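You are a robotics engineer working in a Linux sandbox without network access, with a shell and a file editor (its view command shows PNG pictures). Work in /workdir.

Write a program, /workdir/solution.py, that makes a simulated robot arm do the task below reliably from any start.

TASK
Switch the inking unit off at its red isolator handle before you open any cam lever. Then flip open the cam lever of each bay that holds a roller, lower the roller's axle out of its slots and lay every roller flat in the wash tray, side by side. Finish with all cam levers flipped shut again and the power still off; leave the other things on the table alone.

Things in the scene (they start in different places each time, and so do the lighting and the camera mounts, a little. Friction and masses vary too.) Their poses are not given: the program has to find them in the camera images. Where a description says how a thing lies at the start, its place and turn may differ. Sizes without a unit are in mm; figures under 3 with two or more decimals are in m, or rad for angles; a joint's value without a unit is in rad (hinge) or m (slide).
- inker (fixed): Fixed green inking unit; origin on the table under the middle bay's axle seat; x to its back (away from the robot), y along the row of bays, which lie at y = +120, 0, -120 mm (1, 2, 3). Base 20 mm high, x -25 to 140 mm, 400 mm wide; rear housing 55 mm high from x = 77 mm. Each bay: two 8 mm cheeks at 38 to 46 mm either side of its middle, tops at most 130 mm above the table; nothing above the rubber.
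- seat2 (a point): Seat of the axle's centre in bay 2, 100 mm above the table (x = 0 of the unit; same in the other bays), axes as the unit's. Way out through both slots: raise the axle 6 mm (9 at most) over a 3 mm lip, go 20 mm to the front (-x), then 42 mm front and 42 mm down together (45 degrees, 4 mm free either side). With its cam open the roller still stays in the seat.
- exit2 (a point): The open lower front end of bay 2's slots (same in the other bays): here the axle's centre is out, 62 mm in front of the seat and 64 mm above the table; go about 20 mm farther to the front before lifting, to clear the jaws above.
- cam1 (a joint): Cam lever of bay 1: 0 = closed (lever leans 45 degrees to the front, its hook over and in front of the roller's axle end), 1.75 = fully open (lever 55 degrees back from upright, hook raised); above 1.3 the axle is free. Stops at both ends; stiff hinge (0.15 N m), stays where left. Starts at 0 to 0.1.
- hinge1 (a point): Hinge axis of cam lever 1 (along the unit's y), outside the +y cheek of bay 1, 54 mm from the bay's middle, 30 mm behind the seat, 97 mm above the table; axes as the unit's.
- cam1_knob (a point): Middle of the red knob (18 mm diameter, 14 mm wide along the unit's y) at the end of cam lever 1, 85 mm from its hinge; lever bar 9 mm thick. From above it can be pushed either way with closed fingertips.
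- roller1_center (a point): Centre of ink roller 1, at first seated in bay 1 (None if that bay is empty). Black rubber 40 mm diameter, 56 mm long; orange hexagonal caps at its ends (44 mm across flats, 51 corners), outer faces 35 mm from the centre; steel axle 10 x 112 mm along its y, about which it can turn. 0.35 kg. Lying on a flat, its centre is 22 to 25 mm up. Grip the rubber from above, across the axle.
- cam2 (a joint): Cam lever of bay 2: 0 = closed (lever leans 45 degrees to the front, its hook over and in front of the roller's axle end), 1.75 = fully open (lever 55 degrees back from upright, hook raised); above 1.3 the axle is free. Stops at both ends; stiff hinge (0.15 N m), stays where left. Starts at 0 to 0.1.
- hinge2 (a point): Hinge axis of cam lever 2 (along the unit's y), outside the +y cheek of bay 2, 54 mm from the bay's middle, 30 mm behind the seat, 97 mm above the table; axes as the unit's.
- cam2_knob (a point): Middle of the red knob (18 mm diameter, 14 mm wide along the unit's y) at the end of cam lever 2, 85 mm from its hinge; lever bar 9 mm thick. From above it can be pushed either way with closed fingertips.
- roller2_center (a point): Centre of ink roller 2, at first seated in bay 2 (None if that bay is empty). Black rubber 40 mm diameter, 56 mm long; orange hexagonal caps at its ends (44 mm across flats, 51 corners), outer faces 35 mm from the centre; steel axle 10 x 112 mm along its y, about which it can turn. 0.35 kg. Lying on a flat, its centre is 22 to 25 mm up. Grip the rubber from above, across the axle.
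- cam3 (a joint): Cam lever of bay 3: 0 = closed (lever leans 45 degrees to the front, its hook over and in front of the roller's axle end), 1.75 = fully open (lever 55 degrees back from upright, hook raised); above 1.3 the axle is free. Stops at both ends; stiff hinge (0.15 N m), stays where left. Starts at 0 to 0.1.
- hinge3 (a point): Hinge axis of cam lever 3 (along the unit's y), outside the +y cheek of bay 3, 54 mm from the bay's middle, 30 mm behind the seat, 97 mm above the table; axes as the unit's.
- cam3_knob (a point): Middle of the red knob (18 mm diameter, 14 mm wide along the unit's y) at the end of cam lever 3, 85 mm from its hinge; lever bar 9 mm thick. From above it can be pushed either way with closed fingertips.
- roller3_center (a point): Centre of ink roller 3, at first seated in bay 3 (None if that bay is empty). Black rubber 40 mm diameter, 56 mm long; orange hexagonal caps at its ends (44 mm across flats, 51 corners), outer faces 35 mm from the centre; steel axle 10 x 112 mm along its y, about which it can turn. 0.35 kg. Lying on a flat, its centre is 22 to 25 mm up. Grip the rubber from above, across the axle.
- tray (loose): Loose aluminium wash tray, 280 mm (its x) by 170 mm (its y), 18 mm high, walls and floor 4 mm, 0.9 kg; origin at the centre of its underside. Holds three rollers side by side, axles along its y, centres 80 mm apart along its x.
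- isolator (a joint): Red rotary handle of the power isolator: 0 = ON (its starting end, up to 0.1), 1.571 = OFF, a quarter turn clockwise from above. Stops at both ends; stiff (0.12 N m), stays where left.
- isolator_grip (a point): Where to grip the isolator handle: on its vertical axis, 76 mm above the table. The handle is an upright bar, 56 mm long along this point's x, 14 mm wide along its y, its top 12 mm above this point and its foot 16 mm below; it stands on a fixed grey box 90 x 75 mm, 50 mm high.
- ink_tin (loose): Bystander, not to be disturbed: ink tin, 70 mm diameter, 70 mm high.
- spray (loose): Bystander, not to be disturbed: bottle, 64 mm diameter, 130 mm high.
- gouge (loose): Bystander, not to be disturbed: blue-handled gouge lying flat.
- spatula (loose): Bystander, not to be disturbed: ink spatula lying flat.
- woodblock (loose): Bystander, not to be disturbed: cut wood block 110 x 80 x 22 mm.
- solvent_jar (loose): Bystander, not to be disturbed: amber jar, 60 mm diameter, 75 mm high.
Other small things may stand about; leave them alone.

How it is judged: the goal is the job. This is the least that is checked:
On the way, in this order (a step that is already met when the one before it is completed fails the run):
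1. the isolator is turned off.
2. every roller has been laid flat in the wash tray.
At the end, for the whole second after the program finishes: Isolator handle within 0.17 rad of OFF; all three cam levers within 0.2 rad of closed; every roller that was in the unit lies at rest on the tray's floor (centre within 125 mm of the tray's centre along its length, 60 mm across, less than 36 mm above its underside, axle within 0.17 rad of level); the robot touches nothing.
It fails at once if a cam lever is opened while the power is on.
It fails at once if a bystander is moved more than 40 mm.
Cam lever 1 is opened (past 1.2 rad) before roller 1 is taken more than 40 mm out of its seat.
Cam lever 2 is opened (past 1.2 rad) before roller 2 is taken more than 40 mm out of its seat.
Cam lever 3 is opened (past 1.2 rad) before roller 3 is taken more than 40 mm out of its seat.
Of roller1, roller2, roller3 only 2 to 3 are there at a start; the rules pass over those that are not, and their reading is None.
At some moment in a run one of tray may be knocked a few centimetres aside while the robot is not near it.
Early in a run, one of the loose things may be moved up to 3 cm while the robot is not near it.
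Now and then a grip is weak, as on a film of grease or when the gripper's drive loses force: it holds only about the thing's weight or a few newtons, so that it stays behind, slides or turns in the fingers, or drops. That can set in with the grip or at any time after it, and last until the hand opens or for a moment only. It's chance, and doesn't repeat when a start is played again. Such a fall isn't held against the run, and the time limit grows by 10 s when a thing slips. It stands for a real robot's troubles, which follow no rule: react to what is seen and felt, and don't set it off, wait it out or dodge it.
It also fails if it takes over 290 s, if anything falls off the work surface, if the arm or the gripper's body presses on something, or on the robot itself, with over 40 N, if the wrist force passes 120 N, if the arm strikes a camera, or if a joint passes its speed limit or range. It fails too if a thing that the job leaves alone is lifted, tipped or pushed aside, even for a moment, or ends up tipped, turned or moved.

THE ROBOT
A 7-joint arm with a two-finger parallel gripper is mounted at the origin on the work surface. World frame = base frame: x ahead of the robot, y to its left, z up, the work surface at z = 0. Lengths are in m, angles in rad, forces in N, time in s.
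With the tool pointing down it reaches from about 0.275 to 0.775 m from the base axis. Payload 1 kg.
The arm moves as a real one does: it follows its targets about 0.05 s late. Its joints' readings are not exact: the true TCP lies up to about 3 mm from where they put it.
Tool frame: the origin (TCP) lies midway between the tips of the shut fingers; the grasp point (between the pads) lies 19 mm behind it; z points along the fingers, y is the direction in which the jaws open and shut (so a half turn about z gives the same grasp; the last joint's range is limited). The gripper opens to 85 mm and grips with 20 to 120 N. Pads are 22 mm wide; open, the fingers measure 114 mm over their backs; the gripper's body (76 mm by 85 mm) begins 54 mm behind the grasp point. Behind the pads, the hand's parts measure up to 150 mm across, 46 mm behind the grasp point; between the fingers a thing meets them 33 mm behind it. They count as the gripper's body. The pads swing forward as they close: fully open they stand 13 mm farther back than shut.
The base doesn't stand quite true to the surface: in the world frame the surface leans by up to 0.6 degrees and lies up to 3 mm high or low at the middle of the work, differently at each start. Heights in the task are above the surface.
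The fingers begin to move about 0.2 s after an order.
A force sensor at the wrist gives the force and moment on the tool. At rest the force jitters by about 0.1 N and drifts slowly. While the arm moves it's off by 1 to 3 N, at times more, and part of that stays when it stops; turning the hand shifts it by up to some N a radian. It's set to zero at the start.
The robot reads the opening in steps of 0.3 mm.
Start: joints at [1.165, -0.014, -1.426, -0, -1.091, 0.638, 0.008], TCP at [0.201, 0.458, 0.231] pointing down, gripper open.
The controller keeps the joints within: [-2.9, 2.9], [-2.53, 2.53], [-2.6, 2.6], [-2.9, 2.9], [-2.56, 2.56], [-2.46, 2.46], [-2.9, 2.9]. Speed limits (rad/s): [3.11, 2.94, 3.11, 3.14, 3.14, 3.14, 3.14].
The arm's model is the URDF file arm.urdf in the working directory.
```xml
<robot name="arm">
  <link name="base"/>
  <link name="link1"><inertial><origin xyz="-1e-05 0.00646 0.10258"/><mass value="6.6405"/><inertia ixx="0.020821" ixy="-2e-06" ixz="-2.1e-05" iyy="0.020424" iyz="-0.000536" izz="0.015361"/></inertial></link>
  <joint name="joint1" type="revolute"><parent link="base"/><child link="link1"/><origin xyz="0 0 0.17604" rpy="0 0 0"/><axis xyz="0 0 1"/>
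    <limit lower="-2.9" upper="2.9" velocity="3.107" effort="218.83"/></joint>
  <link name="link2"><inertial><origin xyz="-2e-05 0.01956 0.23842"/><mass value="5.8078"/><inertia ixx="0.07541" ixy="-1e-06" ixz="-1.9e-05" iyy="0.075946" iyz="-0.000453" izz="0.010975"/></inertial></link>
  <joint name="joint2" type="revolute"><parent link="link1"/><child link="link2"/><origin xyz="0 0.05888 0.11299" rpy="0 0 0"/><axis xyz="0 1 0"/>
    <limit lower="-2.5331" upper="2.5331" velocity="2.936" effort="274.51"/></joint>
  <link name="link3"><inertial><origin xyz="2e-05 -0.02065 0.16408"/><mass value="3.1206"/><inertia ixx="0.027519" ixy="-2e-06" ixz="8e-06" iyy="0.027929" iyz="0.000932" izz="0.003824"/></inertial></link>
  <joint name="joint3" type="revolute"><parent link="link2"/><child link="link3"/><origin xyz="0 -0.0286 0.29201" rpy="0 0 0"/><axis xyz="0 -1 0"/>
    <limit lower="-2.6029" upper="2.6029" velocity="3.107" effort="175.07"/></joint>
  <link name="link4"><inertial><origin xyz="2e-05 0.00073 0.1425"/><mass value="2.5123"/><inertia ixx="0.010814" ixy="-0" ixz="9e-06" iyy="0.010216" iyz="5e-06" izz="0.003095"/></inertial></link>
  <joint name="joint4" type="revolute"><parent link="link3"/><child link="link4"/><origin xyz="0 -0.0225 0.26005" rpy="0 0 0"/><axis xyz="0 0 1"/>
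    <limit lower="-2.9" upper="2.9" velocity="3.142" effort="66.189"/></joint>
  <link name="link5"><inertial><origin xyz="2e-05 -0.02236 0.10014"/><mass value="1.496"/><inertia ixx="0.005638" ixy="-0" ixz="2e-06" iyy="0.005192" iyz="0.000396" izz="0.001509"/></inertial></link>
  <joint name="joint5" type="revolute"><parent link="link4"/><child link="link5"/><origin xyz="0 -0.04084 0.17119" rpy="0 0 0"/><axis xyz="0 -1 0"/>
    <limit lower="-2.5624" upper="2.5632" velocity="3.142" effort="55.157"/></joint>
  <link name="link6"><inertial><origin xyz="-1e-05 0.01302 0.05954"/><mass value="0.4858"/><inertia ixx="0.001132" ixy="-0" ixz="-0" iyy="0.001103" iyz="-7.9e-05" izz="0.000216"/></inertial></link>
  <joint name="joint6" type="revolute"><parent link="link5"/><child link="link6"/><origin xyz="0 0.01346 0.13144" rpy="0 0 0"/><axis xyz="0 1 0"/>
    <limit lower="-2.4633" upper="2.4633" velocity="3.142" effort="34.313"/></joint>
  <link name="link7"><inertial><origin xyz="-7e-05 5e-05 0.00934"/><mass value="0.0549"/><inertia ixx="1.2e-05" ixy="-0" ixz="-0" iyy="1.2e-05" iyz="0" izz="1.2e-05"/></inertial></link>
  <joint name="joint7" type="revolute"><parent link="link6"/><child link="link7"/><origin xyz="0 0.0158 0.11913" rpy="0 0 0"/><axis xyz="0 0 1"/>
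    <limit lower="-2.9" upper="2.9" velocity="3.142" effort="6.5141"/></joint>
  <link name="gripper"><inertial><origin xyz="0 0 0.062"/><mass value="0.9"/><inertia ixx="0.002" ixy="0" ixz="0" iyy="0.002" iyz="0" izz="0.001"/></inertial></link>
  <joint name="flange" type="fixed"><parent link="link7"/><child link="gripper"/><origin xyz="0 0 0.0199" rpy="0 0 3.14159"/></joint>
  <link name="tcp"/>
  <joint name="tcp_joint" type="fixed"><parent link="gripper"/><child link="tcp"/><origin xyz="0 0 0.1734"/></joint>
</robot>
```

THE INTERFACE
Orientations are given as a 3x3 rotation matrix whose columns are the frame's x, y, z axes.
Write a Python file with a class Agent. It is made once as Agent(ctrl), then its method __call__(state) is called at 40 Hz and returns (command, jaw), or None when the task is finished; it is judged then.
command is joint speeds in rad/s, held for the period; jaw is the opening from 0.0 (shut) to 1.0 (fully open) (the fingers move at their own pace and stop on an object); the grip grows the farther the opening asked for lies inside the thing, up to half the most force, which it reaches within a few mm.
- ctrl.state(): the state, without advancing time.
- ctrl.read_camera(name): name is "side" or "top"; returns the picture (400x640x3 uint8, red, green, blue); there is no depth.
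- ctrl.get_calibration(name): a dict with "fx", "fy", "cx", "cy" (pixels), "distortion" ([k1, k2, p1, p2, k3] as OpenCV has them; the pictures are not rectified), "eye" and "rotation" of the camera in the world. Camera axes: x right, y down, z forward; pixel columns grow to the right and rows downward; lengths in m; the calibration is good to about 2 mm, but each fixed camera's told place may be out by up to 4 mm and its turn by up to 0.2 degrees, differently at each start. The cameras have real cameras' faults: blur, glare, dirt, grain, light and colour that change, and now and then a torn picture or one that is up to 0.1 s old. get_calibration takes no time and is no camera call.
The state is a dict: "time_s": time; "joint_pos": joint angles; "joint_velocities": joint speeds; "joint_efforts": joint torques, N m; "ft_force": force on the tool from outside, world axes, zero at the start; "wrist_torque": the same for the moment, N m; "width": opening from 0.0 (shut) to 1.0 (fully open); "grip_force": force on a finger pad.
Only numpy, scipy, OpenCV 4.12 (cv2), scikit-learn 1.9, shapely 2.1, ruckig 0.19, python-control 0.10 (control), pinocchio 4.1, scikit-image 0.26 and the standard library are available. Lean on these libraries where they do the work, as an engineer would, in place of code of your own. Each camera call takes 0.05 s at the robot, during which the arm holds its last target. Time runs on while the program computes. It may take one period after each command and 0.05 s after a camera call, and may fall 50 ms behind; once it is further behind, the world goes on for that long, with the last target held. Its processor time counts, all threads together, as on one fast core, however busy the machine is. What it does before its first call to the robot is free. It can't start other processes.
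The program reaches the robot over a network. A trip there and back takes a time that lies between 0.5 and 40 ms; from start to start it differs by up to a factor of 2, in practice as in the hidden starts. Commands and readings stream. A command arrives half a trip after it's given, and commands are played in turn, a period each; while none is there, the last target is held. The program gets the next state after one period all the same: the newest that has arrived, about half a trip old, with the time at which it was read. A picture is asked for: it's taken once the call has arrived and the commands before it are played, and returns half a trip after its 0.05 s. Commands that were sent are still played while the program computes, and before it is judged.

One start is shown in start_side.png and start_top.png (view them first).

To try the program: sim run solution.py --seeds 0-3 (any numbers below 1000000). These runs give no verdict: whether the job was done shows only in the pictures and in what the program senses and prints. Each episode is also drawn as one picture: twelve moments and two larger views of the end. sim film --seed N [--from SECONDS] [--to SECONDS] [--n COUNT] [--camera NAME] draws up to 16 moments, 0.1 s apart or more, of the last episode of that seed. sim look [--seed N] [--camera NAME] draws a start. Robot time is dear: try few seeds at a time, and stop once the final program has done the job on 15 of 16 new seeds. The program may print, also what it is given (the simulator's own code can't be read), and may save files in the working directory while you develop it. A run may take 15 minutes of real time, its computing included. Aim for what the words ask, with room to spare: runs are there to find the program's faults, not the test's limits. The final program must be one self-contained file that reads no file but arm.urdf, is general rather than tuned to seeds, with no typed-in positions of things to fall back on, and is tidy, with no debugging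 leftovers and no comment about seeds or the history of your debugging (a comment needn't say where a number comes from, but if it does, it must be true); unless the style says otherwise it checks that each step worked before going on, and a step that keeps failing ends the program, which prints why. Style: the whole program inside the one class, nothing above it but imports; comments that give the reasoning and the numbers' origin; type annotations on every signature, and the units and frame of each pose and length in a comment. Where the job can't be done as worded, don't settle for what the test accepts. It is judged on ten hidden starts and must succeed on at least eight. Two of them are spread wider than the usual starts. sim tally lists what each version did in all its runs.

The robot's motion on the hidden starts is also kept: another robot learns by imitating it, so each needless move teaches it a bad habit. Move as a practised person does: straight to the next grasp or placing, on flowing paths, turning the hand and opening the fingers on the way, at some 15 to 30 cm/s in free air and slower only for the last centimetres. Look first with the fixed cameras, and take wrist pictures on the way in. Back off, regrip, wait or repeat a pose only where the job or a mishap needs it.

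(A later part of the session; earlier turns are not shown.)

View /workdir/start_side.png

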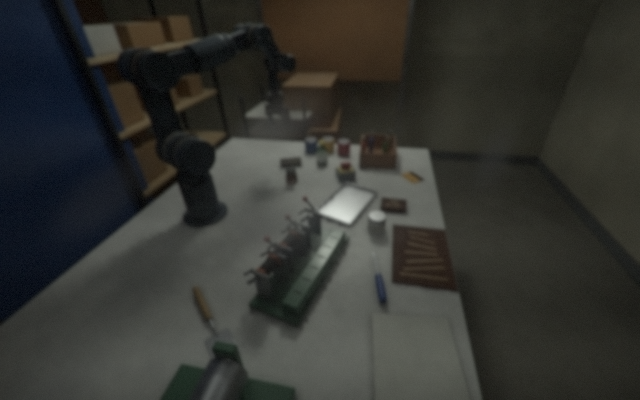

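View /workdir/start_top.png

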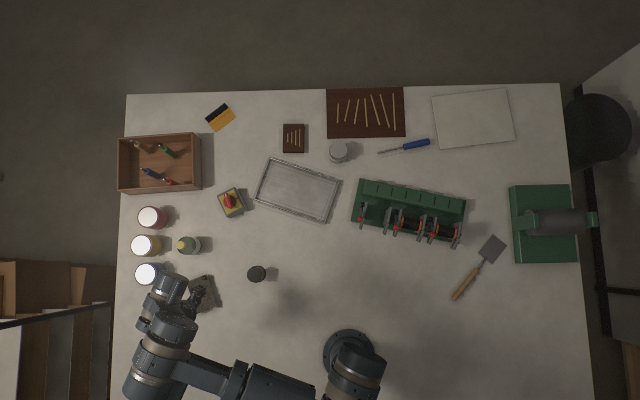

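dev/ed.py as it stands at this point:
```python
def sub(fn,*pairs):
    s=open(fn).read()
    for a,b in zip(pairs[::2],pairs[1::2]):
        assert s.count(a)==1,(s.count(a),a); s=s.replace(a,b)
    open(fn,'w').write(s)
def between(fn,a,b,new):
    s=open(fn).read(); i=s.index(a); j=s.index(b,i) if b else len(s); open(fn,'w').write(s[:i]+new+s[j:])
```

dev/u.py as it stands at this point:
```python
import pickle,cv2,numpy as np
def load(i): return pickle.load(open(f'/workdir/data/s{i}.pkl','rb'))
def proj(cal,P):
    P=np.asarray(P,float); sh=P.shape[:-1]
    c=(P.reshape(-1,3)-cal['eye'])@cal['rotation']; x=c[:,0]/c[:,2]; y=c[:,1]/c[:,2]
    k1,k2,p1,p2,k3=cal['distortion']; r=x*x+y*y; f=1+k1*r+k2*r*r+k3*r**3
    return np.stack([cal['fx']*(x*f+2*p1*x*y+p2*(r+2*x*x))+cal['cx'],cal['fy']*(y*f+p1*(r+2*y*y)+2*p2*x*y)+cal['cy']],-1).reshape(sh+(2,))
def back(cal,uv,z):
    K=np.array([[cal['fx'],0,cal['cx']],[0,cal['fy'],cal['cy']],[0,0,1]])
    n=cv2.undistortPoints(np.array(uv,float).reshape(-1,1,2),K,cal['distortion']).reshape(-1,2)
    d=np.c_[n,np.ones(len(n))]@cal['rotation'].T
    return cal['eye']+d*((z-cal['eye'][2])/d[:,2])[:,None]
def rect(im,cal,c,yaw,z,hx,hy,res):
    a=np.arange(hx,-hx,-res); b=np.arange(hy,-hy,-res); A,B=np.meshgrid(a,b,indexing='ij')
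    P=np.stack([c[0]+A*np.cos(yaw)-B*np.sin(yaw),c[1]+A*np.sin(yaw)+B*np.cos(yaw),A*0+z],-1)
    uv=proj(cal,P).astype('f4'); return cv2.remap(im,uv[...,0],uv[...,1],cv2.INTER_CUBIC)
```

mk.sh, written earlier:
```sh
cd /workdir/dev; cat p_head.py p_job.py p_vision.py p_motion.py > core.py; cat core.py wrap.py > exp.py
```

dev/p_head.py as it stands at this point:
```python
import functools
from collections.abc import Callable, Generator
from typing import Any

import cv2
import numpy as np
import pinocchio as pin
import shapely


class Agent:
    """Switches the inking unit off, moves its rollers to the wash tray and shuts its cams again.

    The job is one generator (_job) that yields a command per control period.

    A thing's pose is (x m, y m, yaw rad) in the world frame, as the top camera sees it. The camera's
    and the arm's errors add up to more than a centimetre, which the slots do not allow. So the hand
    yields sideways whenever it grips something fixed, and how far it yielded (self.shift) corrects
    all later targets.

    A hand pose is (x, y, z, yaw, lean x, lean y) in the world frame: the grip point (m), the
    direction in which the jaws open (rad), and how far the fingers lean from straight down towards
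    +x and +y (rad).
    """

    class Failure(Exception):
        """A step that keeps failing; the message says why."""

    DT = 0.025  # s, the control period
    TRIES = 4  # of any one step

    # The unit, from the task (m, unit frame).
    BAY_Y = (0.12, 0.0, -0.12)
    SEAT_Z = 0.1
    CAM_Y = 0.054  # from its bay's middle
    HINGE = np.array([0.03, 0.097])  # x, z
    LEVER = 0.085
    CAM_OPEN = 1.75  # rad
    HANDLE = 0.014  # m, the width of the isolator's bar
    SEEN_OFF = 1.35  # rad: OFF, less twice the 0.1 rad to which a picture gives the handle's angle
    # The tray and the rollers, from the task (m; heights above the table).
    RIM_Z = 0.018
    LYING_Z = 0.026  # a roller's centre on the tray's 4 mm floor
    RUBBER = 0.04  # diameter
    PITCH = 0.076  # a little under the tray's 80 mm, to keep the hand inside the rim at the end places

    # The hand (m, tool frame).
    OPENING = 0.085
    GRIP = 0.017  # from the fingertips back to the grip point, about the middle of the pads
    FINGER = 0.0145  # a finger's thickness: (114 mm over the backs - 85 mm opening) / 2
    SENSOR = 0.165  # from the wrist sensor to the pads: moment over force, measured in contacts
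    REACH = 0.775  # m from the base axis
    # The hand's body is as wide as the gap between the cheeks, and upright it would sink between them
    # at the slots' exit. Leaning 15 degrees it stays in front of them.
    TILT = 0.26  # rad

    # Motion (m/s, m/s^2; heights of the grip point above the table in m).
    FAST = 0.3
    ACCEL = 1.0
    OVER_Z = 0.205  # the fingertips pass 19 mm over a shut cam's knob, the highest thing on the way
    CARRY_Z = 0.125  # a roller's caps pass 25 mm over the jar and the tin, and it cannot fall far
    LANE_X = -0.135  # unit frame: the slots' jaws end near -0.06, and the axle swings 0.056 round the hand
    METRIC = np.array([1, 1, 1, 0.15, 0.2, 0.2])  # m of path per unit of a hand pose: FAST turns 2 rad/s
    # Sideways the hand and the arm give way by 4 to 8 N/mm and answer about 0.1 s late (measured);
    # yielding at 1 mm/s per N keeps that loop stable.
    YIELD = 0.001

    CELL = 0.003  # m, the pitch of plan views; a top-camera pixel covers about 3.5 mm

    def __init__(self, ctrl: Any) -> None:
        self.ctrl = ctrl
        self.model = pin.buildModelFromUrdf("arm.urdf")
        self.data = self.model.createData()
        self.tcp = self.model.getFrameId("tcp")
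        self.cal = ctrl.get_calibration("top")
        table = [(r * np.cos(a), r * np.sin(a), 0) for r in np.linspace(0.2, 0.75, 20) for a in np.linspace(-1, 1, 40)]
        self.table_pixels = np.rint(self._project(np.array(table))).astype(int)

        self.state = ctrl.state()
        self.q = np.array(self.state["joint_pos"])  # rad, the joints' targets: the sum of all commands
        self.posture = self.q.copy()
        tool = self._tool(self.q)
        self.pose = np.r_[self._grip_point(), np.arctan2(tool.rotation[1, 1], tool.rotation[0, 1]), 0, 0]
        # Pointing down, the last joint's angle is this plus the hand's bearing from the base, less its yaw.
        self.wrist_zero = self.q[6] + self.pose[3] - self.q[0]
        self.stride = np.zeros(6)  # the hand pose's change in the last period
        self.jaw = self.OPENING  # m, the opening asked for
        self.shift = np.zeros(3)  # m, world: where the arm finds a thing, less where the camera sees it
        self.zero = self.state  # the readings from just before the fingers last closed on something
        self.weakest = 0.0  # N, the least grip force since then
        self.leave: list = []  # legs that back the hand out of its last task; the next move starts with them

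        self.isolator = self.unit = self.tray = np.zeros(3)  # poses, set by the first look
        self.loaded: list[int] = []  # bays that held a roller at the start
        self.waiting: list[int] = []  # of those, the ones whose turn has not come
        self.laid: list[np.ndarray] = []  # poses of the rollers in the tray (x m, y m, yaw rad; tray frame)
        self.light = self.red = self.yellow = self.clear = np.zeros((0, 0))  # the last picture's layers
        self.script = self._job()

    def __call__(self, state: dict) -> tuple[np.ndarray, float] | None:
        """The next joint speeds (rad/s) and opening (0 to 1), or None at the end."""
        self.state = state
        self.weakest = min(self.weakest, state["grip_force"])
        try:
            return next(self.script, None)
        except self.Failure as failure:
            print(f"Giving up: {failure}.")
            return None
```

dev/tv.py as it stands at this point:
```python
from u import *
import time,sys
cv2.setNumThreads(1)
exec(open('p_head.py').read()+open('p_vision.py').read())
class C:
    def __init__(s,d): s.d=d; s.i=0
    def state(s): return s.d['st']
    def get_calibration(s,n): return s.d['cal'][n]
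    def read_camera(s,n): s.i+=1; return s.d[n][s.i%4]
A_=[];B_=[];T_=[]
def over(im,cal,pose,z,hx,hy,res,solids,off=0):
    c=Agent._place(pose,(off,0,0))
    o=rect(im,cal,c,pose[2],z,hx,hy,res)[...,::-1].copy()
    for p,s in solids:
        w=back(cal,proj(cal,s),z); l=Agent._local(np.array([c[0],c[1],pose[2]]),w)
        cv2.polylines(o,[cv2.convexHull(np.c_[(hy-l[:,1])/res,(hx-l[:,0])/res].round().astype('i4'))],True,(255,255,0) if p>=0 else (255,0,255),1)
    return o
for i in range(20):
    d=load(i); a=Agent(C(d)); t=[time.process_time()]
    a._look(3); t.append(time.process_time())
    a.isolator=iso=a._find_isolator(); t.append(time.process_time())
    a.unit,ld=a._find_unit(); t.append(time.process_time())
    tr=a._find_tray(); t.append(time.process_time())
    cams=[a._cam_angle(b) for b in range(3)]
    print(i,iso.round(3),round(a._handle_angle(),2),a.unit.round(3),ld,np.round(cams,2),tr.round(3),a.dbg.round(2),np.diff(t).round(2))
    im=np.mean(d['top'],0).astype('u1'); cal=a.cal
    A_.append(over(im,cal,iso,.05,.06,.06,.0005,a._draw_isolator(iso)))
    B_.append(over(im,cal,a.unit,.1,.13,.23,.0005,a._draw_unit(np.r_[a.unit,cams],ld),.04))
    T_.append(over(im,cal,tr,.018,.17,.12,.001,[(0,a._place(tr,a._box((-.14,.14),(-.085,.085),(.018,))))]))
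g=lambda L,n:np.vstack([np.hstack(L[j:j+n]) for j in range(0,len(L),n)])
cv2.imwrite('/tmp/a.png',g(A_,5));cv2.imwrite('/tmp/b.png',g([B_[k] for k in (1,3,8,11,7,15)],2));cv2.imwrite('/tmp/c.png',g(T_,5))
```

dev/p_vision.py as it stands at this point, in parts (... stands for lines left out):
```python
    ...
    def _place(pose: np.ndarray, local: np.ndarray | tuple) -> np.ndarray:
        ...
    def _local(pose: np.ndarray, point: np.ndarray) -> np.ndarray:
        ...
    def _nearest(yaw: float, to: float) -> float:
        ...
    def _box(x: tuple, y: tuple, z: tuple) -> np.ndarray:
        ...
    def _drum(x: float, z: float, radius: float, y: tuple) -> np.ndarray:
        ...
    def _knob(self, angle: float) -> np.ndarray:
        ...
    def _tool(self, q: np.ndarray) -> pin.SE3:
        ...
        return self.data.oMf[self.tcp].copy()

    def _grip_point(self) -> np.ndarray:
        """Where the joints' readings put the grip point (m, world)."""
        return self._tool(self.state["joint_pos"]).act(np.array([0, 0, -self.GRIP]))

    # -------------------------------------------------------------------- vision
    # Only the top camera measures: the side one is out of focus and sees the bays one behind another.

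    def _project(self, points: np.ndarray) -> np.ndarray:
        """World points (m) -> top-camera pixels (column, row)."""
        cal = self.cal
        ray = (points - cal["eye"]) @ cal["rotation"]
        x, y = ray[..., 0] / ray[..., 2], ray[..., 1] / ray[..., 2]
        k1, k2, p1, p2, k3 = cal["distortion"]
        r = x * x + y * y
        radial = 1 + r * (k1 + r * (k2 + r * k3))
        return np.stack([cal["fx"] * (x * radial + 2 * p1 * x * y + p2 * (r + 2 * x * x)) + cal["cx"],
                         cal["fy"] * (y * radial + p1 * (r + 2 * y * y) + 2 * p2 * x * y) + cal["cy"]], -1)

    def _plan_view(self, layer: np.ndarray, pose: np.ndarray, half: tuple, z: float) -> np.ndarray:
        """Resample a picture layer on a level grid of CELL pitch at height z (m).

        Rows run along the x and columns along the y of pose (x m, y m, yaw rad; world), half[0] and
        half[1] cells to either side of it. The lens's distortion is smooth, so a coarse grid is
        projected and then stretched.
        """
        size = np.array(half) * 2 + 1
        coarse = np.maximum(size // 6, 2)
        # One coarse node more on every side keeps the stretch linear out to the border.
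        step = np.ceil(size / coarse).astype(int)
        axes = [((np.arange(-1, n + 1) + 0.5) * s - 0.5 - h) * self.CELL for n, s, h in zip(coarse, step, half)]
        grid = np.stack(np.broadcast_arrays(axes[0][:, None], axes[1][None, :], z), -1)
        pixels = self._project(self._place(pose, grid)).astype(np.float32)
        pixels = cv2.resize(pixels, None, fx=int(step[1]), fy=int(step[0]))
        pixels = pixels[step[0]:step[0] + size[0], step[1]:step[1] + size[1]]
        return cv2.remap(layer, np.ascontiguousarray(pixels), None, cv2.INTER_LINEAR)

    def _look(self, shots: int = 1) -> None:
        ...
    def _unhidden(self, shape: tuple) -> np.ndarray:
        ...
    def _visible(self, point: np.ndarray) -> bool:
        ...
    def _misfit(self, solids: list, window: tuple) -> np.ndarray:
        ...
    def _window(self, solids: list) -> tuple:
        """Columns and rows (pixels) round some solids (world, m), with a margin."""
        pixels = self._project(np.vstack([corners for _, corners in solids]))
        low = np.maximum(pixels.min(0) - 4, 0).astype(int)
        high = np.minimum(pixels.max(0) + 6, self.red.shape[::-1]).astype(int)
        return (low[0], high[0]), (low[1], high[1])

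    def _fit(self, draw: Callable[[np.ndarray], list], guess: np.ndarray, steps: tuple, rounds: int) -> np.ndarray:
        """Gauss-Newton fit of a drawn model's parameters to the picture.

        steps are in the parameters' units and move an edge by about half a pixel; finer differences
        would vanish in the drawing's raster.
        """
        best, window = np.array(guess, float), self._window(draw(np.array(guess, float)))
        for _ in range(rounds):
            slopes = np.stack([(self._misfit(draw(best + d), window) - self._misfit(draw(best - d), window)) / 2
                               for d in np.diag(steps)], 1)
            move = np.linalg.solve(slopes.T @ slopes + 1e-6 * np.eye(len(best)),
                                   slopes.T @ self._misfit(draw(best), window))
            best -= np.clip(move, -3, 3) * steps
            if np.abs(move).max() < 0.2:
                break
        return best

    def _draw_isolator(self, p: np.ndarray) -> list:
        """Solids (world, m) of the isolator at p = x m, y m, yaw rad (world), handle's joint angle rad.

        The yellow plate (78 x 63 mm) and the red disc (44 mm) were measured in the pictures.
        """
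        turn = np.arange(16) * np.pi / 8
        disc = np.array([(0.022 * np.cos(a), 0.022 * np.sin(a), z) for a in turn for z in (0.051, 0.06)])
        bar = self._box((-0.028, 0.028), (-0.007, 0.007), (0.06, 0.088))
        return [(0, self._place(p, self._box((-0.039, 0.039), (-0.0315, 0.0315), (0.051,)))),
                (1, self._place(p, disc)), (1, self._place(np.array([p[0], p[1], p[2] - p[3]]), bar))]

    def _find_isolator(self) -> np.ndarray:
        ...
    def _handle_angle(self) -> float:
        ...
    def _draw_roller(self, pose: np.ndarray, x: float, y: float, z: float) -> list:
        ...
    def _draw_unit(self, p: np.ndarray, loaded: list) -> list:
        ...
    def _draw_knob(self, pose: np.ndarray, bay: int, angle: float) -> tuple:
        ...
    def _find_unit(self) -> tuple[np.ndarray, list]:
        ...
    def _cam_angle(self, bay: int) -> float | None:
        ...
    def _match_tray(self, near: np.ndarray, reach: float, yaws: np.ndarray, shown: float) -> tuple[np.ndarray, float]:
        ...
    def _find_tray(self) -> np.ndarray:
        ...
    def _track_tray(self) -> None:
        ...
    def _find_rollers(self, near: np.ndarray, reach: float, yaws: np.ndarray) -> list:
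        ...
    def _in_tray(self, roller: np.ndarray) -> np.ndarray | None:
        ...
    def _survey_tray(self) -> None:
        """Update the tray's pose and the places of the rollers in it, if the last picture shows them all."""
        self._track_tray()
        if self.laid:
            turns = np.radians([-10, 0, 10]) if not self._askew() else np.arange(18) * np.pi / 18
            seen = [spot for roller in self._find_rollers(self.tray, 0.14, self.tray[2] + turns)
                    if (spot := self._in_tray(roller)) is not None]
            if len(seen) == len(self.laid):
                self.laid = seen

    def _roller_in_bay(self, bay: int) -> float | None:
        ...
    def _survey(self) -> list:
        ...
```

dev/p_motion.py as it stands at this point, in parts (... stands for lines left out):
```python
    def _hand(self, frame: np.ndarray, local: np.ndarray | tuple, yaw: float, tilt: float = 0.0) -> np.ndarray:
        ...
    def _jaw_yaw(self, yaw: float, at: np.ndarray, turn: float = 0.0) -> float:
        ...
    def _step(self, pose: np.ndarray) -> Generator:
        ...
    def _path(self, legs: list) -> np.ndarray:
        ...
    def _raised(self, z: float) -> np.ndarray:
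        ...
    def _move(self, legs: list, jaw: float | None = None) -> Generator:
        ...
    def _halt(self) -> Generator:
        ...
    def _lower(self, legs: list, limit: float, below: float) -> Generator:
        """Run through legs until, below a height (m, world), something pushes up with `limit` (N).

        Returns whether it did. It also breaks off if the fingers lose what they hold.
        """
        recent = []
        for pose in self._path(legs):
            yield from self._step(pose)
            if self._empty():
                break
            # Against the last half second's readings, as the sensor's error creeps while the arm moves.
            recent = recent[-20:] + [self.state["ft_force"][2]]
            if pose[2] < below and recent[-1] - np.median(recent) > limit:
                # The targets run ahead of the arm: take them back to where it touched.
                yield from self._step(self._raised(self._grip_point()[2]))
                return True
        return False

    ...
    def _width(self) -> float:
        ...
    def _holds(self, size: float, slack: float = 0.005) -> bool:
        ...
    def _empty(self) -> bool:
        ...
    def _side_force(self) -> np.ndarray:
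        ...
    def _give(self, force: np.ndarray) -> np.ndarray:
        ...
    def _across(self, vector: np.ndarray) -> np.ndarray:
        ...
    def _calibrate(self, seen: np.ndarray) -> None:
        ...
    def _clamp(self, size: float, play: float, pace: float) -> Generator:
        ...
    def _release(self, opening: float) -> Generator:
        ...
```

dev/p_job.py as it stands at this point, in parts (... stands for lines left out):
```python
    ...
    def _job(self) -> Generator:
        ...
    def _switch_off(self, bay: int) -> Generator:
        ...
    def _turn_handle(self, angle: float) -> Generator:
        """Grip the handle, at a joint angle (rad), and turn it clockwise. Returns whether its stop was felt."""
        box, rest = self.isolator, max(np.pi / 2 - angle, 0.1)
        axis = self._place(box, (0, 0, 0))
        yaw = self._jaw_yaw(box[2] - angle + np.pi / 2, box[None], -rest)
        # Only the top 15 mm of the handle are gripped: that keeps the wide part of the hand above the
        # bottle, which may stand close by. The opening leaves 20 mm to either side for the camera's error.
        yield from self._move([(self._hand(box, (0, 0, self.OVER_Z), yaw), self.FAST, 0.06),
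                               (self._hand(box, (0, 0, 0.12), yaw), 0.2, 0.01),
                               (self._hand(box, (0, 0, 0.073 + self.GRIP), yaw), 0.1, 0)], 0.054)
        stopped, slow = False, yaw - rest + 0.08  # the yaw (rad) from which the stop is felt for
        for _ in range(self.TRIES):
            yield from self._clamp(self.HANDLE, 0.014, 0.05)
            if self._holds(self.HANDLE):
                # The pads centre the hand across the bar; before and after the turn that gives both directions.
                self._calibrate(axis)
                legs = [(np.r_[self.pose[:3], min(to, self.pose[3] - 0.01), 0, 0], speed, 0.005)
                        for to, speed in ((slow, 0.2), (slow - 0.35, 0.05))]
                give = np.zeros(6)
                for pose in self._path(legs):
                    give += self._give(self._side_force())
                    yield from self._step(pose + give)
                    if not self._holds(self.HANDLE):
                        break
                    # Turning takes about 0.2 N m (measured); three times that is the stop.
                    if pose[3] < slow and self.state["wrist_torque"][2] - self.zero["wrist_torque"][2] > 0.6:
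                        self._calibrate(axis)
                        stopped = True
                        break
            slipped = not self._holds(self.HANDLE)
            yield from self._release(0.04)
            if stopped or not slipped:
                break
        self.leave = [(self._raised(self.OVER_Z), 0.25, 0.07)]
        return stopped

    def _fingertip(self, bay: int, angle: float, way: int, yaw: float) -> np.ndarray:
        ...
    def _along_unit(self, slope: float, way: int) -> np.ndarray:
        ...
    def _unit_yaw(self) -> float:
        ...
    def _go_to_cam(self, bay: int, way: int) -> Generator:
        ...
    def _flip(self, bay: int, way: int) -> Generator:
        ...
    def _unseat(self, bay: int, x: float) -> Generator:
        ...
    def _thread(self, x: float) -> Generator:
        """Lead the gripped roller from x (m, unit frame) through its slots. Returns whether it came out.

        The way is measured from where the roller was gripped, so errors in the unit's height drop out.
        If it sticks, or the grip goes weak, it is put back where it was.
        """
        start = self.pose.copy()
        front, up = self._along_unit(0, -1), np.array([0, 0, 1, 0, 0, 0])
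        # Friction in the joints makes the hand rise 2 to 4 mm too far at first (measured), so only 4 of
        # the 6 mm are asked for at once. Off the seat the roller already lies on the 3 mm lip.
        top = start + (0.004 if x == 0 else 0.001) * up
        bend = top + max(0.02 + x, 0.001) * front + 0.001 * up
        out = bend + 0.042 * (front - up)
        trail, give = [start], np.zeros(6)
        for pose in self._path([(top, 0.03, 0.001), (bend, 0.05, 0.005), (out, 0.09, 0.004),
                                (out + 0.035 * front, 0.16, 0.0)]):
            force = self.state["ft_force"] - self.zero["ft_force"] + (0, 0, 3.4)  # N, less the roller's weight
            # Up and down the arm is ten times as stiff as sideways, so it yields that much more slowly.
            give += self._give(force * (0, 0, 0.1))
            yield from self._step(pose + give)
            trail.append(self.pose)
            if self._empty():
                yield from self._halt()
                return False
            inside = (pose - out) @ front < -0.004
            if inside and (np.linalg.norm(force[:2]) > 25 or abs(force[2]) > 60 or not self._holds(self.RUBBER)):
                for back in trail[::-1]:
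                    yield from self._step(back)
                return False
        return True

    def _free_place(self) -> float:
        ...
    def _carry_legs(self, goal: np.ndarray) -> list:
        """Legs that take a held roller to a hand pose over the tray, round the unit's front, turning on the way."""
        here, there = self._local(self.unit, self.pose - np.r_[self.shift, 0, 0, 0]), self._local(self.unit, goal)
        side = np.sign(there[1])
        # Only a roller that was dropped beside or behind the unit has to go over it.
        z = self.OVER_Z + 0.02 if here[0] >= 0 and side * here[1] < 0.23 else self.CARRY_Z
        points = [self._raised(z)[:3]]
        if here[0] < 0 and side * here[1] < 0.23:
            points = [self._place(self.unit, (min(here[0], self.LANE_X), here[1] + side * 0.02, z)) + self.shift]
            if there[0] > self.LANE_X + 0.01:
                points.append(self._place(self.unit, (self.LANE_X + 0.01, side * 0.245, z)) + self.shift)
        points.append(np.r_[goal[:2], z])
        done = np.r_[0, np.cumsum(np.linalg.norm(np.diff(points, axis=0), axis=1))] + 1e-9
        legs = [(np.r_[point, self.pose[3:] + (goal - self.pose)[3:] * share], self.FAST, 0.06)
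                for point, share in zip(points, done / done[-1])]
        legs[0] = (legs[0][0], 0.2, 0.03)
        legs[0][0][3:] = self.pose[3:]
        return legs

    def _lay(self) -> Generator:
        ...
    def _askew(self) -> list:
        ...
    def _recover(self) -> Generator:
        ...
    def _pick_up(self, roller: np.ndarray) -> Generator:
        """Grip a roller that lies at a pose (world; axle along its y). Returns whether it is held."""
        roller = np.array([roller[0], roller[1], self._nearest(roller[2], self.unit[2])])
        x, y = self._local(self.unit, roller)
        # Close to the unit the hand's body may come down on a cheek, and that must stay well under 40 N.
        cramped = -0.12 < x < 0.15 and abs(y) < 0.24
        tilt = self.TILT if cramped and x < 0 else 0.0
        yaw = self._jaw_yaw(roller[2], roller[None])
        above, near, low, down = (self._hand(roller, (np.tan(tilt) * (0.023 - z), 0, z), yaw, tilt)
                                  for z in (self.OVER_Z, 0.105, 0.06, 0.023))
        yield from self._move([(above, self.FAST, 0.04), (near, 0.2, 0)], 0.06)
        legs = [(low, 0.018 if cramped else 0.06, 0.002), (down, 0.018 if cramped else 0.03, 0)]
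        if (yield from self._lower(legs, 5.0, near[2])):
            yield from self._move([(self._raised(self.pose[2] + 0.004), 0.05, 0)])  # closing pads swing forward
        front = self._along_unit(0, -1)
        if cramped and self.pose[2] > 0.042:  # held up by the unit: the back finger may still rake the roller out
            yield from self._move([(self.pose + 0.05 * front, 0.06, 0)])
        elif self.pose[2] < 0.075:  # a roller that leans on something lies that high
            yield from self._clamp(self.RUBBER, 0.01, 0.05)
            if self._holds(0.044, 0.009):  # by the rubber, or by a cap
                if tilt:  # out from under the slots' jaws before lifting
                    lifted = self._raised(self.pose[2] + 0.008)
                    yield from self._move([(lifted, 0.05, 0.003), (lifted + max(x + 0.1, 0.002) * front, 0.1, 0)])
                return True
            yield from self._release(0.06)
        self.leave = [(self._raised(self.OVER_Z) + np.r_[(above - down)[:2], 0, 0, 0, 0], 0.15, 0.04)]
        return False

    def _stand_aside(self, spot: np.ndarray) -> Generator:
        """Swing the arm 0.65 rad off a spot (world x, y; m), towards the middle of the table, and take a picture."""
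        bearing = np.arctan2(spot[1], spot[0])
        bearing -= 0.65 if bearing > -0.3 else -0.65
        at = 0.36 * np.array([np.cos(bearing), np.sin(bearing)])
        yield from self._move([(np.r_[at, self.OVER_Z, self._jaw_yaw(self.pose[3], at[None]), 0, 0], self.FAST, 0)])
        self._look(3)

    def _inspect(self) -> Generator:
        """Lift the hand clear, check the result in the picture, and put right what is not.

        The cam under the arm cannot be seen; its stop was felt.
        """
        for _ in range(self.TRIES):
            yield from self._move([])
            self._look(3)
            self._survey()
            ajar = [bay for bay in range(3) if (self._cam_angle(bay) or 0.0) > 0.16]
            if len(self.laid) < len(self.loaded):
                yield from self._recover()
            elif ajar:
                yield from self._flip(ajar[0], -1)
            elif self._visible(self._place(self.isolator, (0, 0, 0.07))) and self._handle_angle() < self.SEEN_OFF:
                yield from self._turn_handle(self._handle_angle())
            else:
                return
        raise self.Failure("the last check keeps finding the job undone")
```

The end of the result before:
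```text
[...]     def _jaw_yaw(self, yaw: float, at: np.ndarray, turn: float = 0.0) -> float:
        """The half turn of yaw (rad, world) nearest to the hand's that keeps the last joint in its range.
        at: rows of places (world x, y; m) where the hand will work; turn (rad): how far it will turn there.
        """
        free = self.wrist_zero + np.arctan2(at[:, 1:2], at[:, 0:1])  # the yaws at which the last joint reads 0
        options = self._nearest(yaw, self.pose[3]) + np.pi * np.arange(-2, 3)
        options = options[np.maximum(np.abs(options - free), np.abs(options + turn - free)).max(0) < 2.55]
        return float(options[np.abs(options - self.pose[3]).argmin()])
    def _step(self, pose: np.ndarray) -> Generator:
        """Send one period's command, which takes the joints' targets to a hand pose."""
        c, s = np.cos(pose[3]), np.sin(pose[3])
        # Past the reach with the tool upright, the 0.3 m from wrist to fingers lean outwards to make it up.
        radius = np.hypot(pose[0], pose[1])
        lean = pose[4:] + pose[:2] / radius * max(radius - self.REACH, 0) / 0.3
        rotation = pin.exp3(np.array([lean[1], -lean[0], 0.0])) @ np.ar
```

```bash
cd /workdir/dev; cp core.py core_old.py; python - <<'E'
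from ed import *
sub('p_head.py',"import shapely\n","import shapely\nfrom scipy.optimize import least_squares\n",
"    +x and +y (rad).\n","    +x and +y (rad). A move is a list of legs, each (hand pose, speed m/s, corner rounding m).\n",
"    HANDLE = 0.014  # m, the width of the isolator's bar\n    SEEN_OFF = 1.35  # rad: OFF, less twice the","    # The isolator.\n    HANDLE = 0.014  # m, the width of its bar, from the task\n    SEEN_OFF = 1.35  # rad: OFF, less about twice the",
"        table = [(r","        # Points (m, world) spread over the table within reach, where the white reference is read.\n        table = [(r")
between('p_vision.py',"        ray = (points","    def _plan_view",'''        lens = np.array([[cal["fx"], 0, cal["cx"]], [0, cal["fy"], cal["cy"]], [0, 0, 1]])
        rays = (points - cal["eye"]) @ cal["rotation"]  # m, camera frame
        pixels, _ = cv2.projectPoints(rays.reshape(-1, 3), np.zeros(3), np.zeros(3), lens,
                                      np.asarray(cal["distortion"]))
        return pixels.reshape(*rays.shape[:-1], 2)

''')
between('p_vision.py',"    def _fit(","    def _draw_isolator",'''    def _fit(self, draw: Callable[[np.ndarray], list], guess: np.ndarray, steps: tuple, rounds: int) -> np.ndarray:
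        """Least-squares fit of a drawn model's parameters to the picture, in at most so many rounds.

        steps are in the parameters' units and move an edge by about half a pixel; finer differences
        would vanish in the drawing's raster.
        """
        window = self._window(draw(guess))

        def misfit(move: np.ndarray) -> np.ndarray:
            return self._misfit(draw(guess + move * steps), window).astype(float)

        def slopes(move: np.ndarray) -> np.ndarray:
            return np.stack([(misfit(move + d) - misfit(move - d)) / 2 for d in np.eye(len(move))], 1)

        return guess + least_squares(misfit, np.zeros(len(guess)), slopes, x_scale=3.0, ftol=1e-3,
                                     max_nfev=rounds + 1).x * steps

''')
sub('p_vision.py',"one behind another.\n","one behind another.\n    # Limits on colours and match scores lie well below what the things scored in sample pictures.\n",
"size // 6","size // 10",
"""        if self.laid:
            turns = np.radians([-10, 0, 10]) if not self._askew() else np.arange(18) * np.pi / 18
            seen = [spot for roller in self._find_rollers(self.tray, 0.14, self.tray[2] + turns)
                    if (spot := self._in_tray(roller)) is not None]
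            if len(seen) == len(self.laid):
                self.laid = seen
""","""        turns = np.arange(18) * np.pi / 18 if self._askew() else np.radians([-10, 0, 10])
        seen = [spot for roller in self._find_rollers(self.tray, 0.14, self.tray[2] + turns)
                if (spot := self._in_tray(roller)) is not None]
        if len(self.laid) <= len(seen) < len(self.loaded) - len(self.waiting):  # less the one now being moved
            self.laid = seen
""")
sub('p_motion.py',"until, below a height (m, world), something pushes up with `limit` (N).","until, going down below a height (m, world), something pushes up with `limit` (N).",
"if pose[2] < below and recent","if pose[2] < below and self.stride[2] < 0 and recent")
sub('p_job.py',"Up and down the arm is ten times as stiff as sideways, so it yields that much more slowly.","Up and down the arm is far stiffer than sideways, so it yields at a tenth of the rate.",
"The cam under the arm cannot be seen; its stop was felt.","Cams under the arm cannot be seen; their stops were felt.",
"        axis = self._place(box, (0, 0, 0))\n","        axis = self._place(box, (0, 0, 0))  # m, world\n",
"        at = 0.36 * np.array([np.cos(bearing), np.sin(bearing)])\n","        at = 0.36 * np.array([np.cos(bearing), np.sin(bearing)])  # m, world: drawn in, the arm hides least\n",
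"""        x, y = self._local(self.unit, roller)
""","""        x, y = self._local(self.unit, roller)  # m, unit frame
""",
"        above, near, low, down = (","        # Along the fingers down to the centre of a roller on the table (heights in m).\n        above, near, low, down = (")
between('p_job.py',"        here, there = self._local","    def _lay(",'''        here, there = self._local(self.unit, np.array([self.pose[:3], goal[:3]]) - self.shift)  # m, unit frame
        side = np.sign(there[1])
        corner = 0.245  # m, unit frame: the axle's end then passes outside the outer cam, at 0.18
        alongside = side * here[1] < corner - 0.015
        # Only a roller that was dropped beside or behind the unit has to go over it.
        z = self.OVER_Z + 0.02 if alongside and here[0] >= 0 else self.CARRY_Z
        way = [(*here, z)]  # m, unit frame
        if alongside and here[0] < 0:
            way = [(min(here[0], self.LANE_X), here[1] + side * 0.02, z)]
            if there[0] > self.LANE_X + 0.01:
                way.append((self.LANE_X + 0.01, side * corner, z))
        points = self._place(self.unit, way + [(*there, z)]) + self.shift  # m, world
        # The hand rises as it is, and then turns evenly over the rest of the way.
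        done = np.cumsum(np.linalg.norm(np.diff(points, axis=0), axis=1)) + 1e-9
        return [(np.r_[points[0], self.pose[3:]], 0.2, 0.03)] + [
            (np.r_[point, self.pose[3:] + (goal - self.pose)[3:] * share], self.FAST, 0.06)
            for point, share in zip(points[1:], done / done[-1])]

''')
E
sh mk.sh; cat > cmp.py <<'E'
from u import *
import os,time; os.chdir('/workdir'); np.set_printoptions(suppress=True)
def ld(f): g={}; exec(open(f).read(),g); return g['Agent']
class C:
    def __init__(s,d): s.d=d; s.i=0
    def state(s): return s.d['st']
    def get_calibration(s,n): return s.d['cal'][n]
    def read_camera(s,n): s.i+=1; return s.d[n][s.i%4]
for i in range(20):
    o=[]
    for A in (ld('dev/core_old.py'),ld('dev/core.py')):
        d=load(i); a=A(C(d)); t=time.process_time(); a(d['st']); o.append((np.r_[a.isolator,a.unit,a.tray],a.loaded,time.process_time()-t))
    print(i,((o[0][0]-o[1][0])*1e3).round(1),o[0][1]==o[1][1],round(o[0][2],2),round(o[1][2],2))
E
OMP_NUM_THREADS=1 python cmp.py; awk 'length>120{print FNR}' core.py; python -m pyflakes core.py; sed -n '/def _step/,$p' core.py
```

```text
0 [ 0.   0.  -1.2 -0.3 -0.   0.   0.   0.   0.   0. ] True 0.87 0.81
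1 [-0.   0.  -0.5  2.5  0.   0.  -0.1  0.   0.   0. ] True 0.72 0.77
2 [-0.  -0.   0.   0.   0.  -0.  -0.5  0.   0.   0. ] True 0.67 0.76
3 [-0.  -0.   0.3 -0.1 -0.  -0.1 -0.6  0.   0.   0. ] True 0.64 0.75
4 [-0.1  0.1  5.3 10.4  0.   0.   0.   0.   0.   0. ] True 0.66 0.75
5 [-0.  -0.   0.   0.  -0.   0.   0.6  0.   0.   0. ] True 0.62 0.76
6 [-0. -0.  0.  0. -0.  0.  0.  0.  0.  0.] True 0.65 0.92
7 [-0.  -0.1 -8.4 14.1 -0.1 -0.  -0.4  0.   0.   0. ] True 0.83 0.99
8 [ 0.   0.2  5.4 -3.9 -0.  -0.  -0.1  0.   0.   0. ] True 0.73 0.69
9 [-0.   0.1 -8.5 -9.4 -0.1  0.  -1.   0.   0.   0. ] True 0.59 0.68
10 [ 0.   0.   3.6  5.7 -0.   0.   0.   0.   0.   0. ] True 0.65 0.76
11 [ -0.1  -0.2  -6.4 -30.9  -0.   -0.   -0.    0.    0.    0. ] True 0.71 0.76
12 [ 0.   0.   8.3  2.6 -0.   0.   0.   0.   0.   0. ] True 0.67 0.82
13 [-0.   0.   4.8 10.2  0.  -0.   0.   0.   0.   0. ] True 0.83 0.83
14 [ 0.1  0.  -1.5  2.7 -0.  -0.  -0.4  0.   0.   0. ] True 0.68 0.83
15 [ 0.  -0.  -0.2  0.3  0.  -0.   0.   0.   0.   0. ] True 0.7 0.94
16 [ 0.   0.  -0.  -0.4 -0.   0.  -0.   0.   0.   0. ] True 0.81 1.03
17 [ 0.1 -0.   0.9 -3.1  0.1  0.  -1.1  0.   0.   0. ] True 0.94 0.94
18 [-0.  -0.1 -6.5 -9.2  0.   0.   0.1  0.   0.   0. ] True 0.71 0.83
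19 [ 0.2  0.1  1.1 11.8  0.1 -0.1  0.1  0.   0.   0. ] True 0.7 0.81
    def _step(self, pose: np.ndarray) -> Generator:
        """Send one period's command, which takes the joints' targets to a hand pose."""
        c, s = np.cos(pose[3]), np.sin(pose[3])
        # Past the reach with the tool upright, the 0.3 m from wrist to fingers lean outwards to make it up.
        radius = np.hypot(pose[0], pose[1])
        lean = pose[4:] + pose[:2] / radius * max(radius - self.REACH, 0) / 0.3
        rotation = pin.exp3(np.array([lean[1], -lean[0], 0.0])) @ np.array([[-s, c, 0], [c, s, 0], [0, 0, -1]])
        goal = pose[:3] + self.GRIP * rotation[:, 2]
        # The spare joint is spent on staying near the starting posture, in step with the motion so
        # that the arm is still whenever the hand is.
        pull = min(2.0 * np.linalg.norm((pose - self.pose) * self.METRIC), 0.02) * (self.posture - self.q)
        pull[[0, 6]] = 0
        q = self.q + pull
        for _ in range(3):
            jacobian = pin.computeFrameJacobian(self.model, self.data, q, self.tcp, pin.LOCAL_WORLD_ALIGNED)
            tool = pin.updateFramePlacement(self.model, self.data, self.tcp)
            error = np.r_[goal - tool.translation, pin.log3(rotation @ tool.rotation.T)]
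            q += jacobian.T @ np.linalg.solve(jacobian @ jacobian.T + 1e-4 * np.eye(6), error)
        q = np.clip(q, self.model.lowerPositionLimit + 0.05, self.model.upperPositionLimit - 0.05)
        speed = (q - self.q) / self.DT
        speed /= max(1.0, np.abs(speed / self.model.velocityLimit).max() / 0.8)
        self.q, self.stride, self.pose = self.q + speed * self.DT, pose - self.pose, np.array(pose)
        yield speed, self.jaw / self.OPENING

    def _path(self, legs: list) -> np.ndarray:
        """Hand poses, one per period, from the present pose through legs of (pose, speed m/s, rounding m).

        The corner at a leg's end is rounded off over that distance, so that the hand never stops on the way.
        """
        points = np.array([self.pose] + [pose for pose, _, _ in legs]) * self.METRIC
        lengths = np.linalg.norm(np.diff(points, axis=0), axis=1) + 1e-9
        cuts = [0.0] + [min(leg[2], a / 2, b / 2) for leg, a, b in zip(legs, lengths, lengths[1:])] + [0.0]
        ways = np.diff(points, axis=0) / lengths[:, None]
        curve, limit = [points[:1]], [np.zeros(1)]
        for k, (_, speed, _) in enumerate(legs):
            start, end = points[k] + cuts[k] * ways[k], points[k + 1] - cuts[k + 1] * ways[k]
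            t = np.linspace(0, 1, int(lengths[k] / 0.002) + 5)[1:, None]
            curve.append(start + t * (end - start))
            limit.append(np.full(len(t), speed))
            if k + 1 < len(legs):
                cut, t = cuts[k + 1], np.linspace(0, 1, 17)[1:, None]
                curve.append((1 - t) ** 2 * end + 2 * t * (1 - t) * points[k + 1]
                             + t ** 2 * (points[k + 1] + cut * ways[k + 1]))
                # On the parabola the acceleration is v^2 |change of direction| / (2 cut).
                cornering = np.sqrt(2 * self.ACCEL * cut / (np.linalg.norm(ways[k + 1] - ways[k]) + 1e-6))
                limit.append(np.minimum(speed + t[:, 0] * (legs[k + 1][1] - speed), max(cornering, 0.01)))
        curve, limit = np.vstack(curve), np.concatenate(limit)
        limit[-1] = 0
        gaps = np.linalg.norm(np.diff(curve, axis=0), axis=1)
        gain = 2 * self.ACCEL * np.r_[0, np.cumsum(gaps)]  # v^2 can change by this much along the curve
        squared = np.minimum(gain + np.minimum.accumulate(limit ** 2 - gain),
                             np.minimum.accumulate((limit ** 2 + gain)[::-1])[::-1] - gain)
        speeds = np.sqrt(np.maximum(squared, 0))
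        times = np.r_[0, np.cumsum(2 * gaps / (speeds[1:] + speeds[:-1] + 1e-6))]
        ticks = np.arange(-2, times[-1] / self.DT + 4) * self.DT
        poses = np.stack([np.interp(ticks, times, column) for column in curve.T], 1)
        # A mean over four periods takes the steps out of the acceleration.
        return (poses[:-3] + poses[1:-2] + poses[2:-1] + poses[3:]) / 4 / self.METRIC

    def _raised(self, z: float) -> np.ndarray:
        """The present hand pose at height z (m, world)."""
        return np.r_[self.pose[:2], z, self.pose[3:]]

    def _move(self, legs: list, jaw: float | None = None) -> Generator:
        """Back out of the last task and run through legs (see _path) in free air.

        The fingers are sent to the opening `jaw` (m) on the way, once they are above what they let go.
        """
        legs, self.leave = self.leave + legs, []
        if legs:
            clear = min(self.pose[2] + 0.025, legs[0][0][2] - 0.01)
            for pose in self._path(legs):
                if jaw is not None and pose[2] > clear:
                    self.jaw = jaw
                yield from self._step(pose)

    def _halt(self) -> Generator:
        """Brake in the middle of a move, having lost a roller, and plan to rise from there."""
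        stride = self.stride.copy()
        stride[2] = max(stride[2], 0)  # no lower: the roller may lie just below
        for share in np.linspace(1, 0, 9)[1:]:
            yield from self._step(self.pose + share * stride)
        self.leave = [(self._raised(self.OVER_Z), 0.25, 0.06)]

    def _lower(self, legs: list, limit: float, below: float) -> Generator:
        """Run through legs until, going down below a height (m, world), something pushes up with `limit` (N).

        Returns whether it did. It also breaks off if the fingers lose what they hold.
        """
        recent = []
        for pose in self._path(legs):
            yield from self._step(pose)
            if self._empty():
                break
            # Against the last half second's readings, as the sensor's error creeps while the arm moves.
            recent = recent[-20:] + [self.state["ft_force"][2]]
            if pose[2] < below and self.stride[2] < 0 and recent[-1] - np.median(recent) > limit:
                # The targets run ahead of the arm: take them back to where it touched.
                yield from self._step(self._raised(self._grip_point()[2]))
                return True
        return False

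    # ------------------------------------------------------------------ gripping

    def _width(self) -> float:
        """The fingers' opening (m)."""
        return self.state["width"] * self.OPENING

    def _holds(self, size: float, slack: float = 0.005) -> bool:
        """Whether the pads press with a fair part of the 60 N asked for, `size` (m) apart, give or take slack (m)."""
        return self.state["grip_force"] > 20 and abs(self._width() - size) < slack

    def _empty(self) -> bool:
        """Whether the fingers have shut past the rubber's diameter."""
        return self._width() < self.RUBBER - 0.0065

    def _side_force(self) -> np.ndarray:
        """Level force (N, world) on the pads since they began to close.

        It is taken from the moment, which unlike the force reading does not shift as the hand turns.
        """
        fingers = self._tool(self.q).rotation[:, 2]
        return np.cross(self.state["wrist_torque"] - self.zero["wrist_torque"], fingers) / self.SENSOR * (1, 1, 0)

    def _give(self, force: np.ndarray) -> np.ndarray:
        """Change of the hand pose in one period that yields to a force (N, world) beyond 1 N of noise."""
        size = np.linalg.norm(force)
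        return np.r_[force / max(size, 1e-6) * np.clip((size - 1) * self.YIELD, 0, 0.03) * self.DT, 0, 0, 0]

    def _across(self, vector: np.ndarray) -> np.ndarray:
        """The part of a world vector along the jaws' direction."""
        jaws = np.array([np.cos(self.pose[3]), np.sin(self.pose[3]), 0])
        return jaws * (jaws @ vector)

    def _calibrate(self, seen: np.ndarray) -> None:
        """Correct self.shift along the jaws, which are centred on a fixed thing seen at a point (m, world).

        What force is left bends the fingers by a further 1 mm per 15 N (measured).
        """
        self.shift += self._across(self._grip_point() + self._side_force() / 15000 - seen - self.shift)

    def _clamp(self, size: float, play: float, pace: float) -> Generator:
        """Close on a thing `size` (m) wide, yielding along the jaws until both pads press alike.

        It may lie `play` (m) off centre; the fingers cover that stretch at `pace` (m/s).
        """
        self.jaw, since_shut = min(self.jaw, size + 2 * play), 0.0
        for tick in range(round(2.5 / self.DT)):
            if tick < 6:  # the arm comes to rest while the fingers are still to start
                self.zero = self.state
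            self.jaw = max(self.jaw - pace * self.DT, size - 0.01)
            since_shut += self.DT * (self.jaw == size - 0.01)
            force = self._across(self._side_force())
            yield from self._step(self.pose + self._give(force))
            if (self.state["grip_force"] > 45 or since_shut > 0.3) and np.linalg.norm(force) < 4:
                break
        self.jaw, self.weakest = size - 0.01, self.state["grip_force"]

    def _release(self, opening: float) -> Generator:
        """Open the fingers to `opening` (m), and wait until the pads are off the thing."""
        self.jaw, start = opening, self._width()
        for _ in range(round(0.8 / self.DT)):
            yield from self._step(self.pose)
            if self._width() > min(start + 0.006, opening - 0.002):
                break
```

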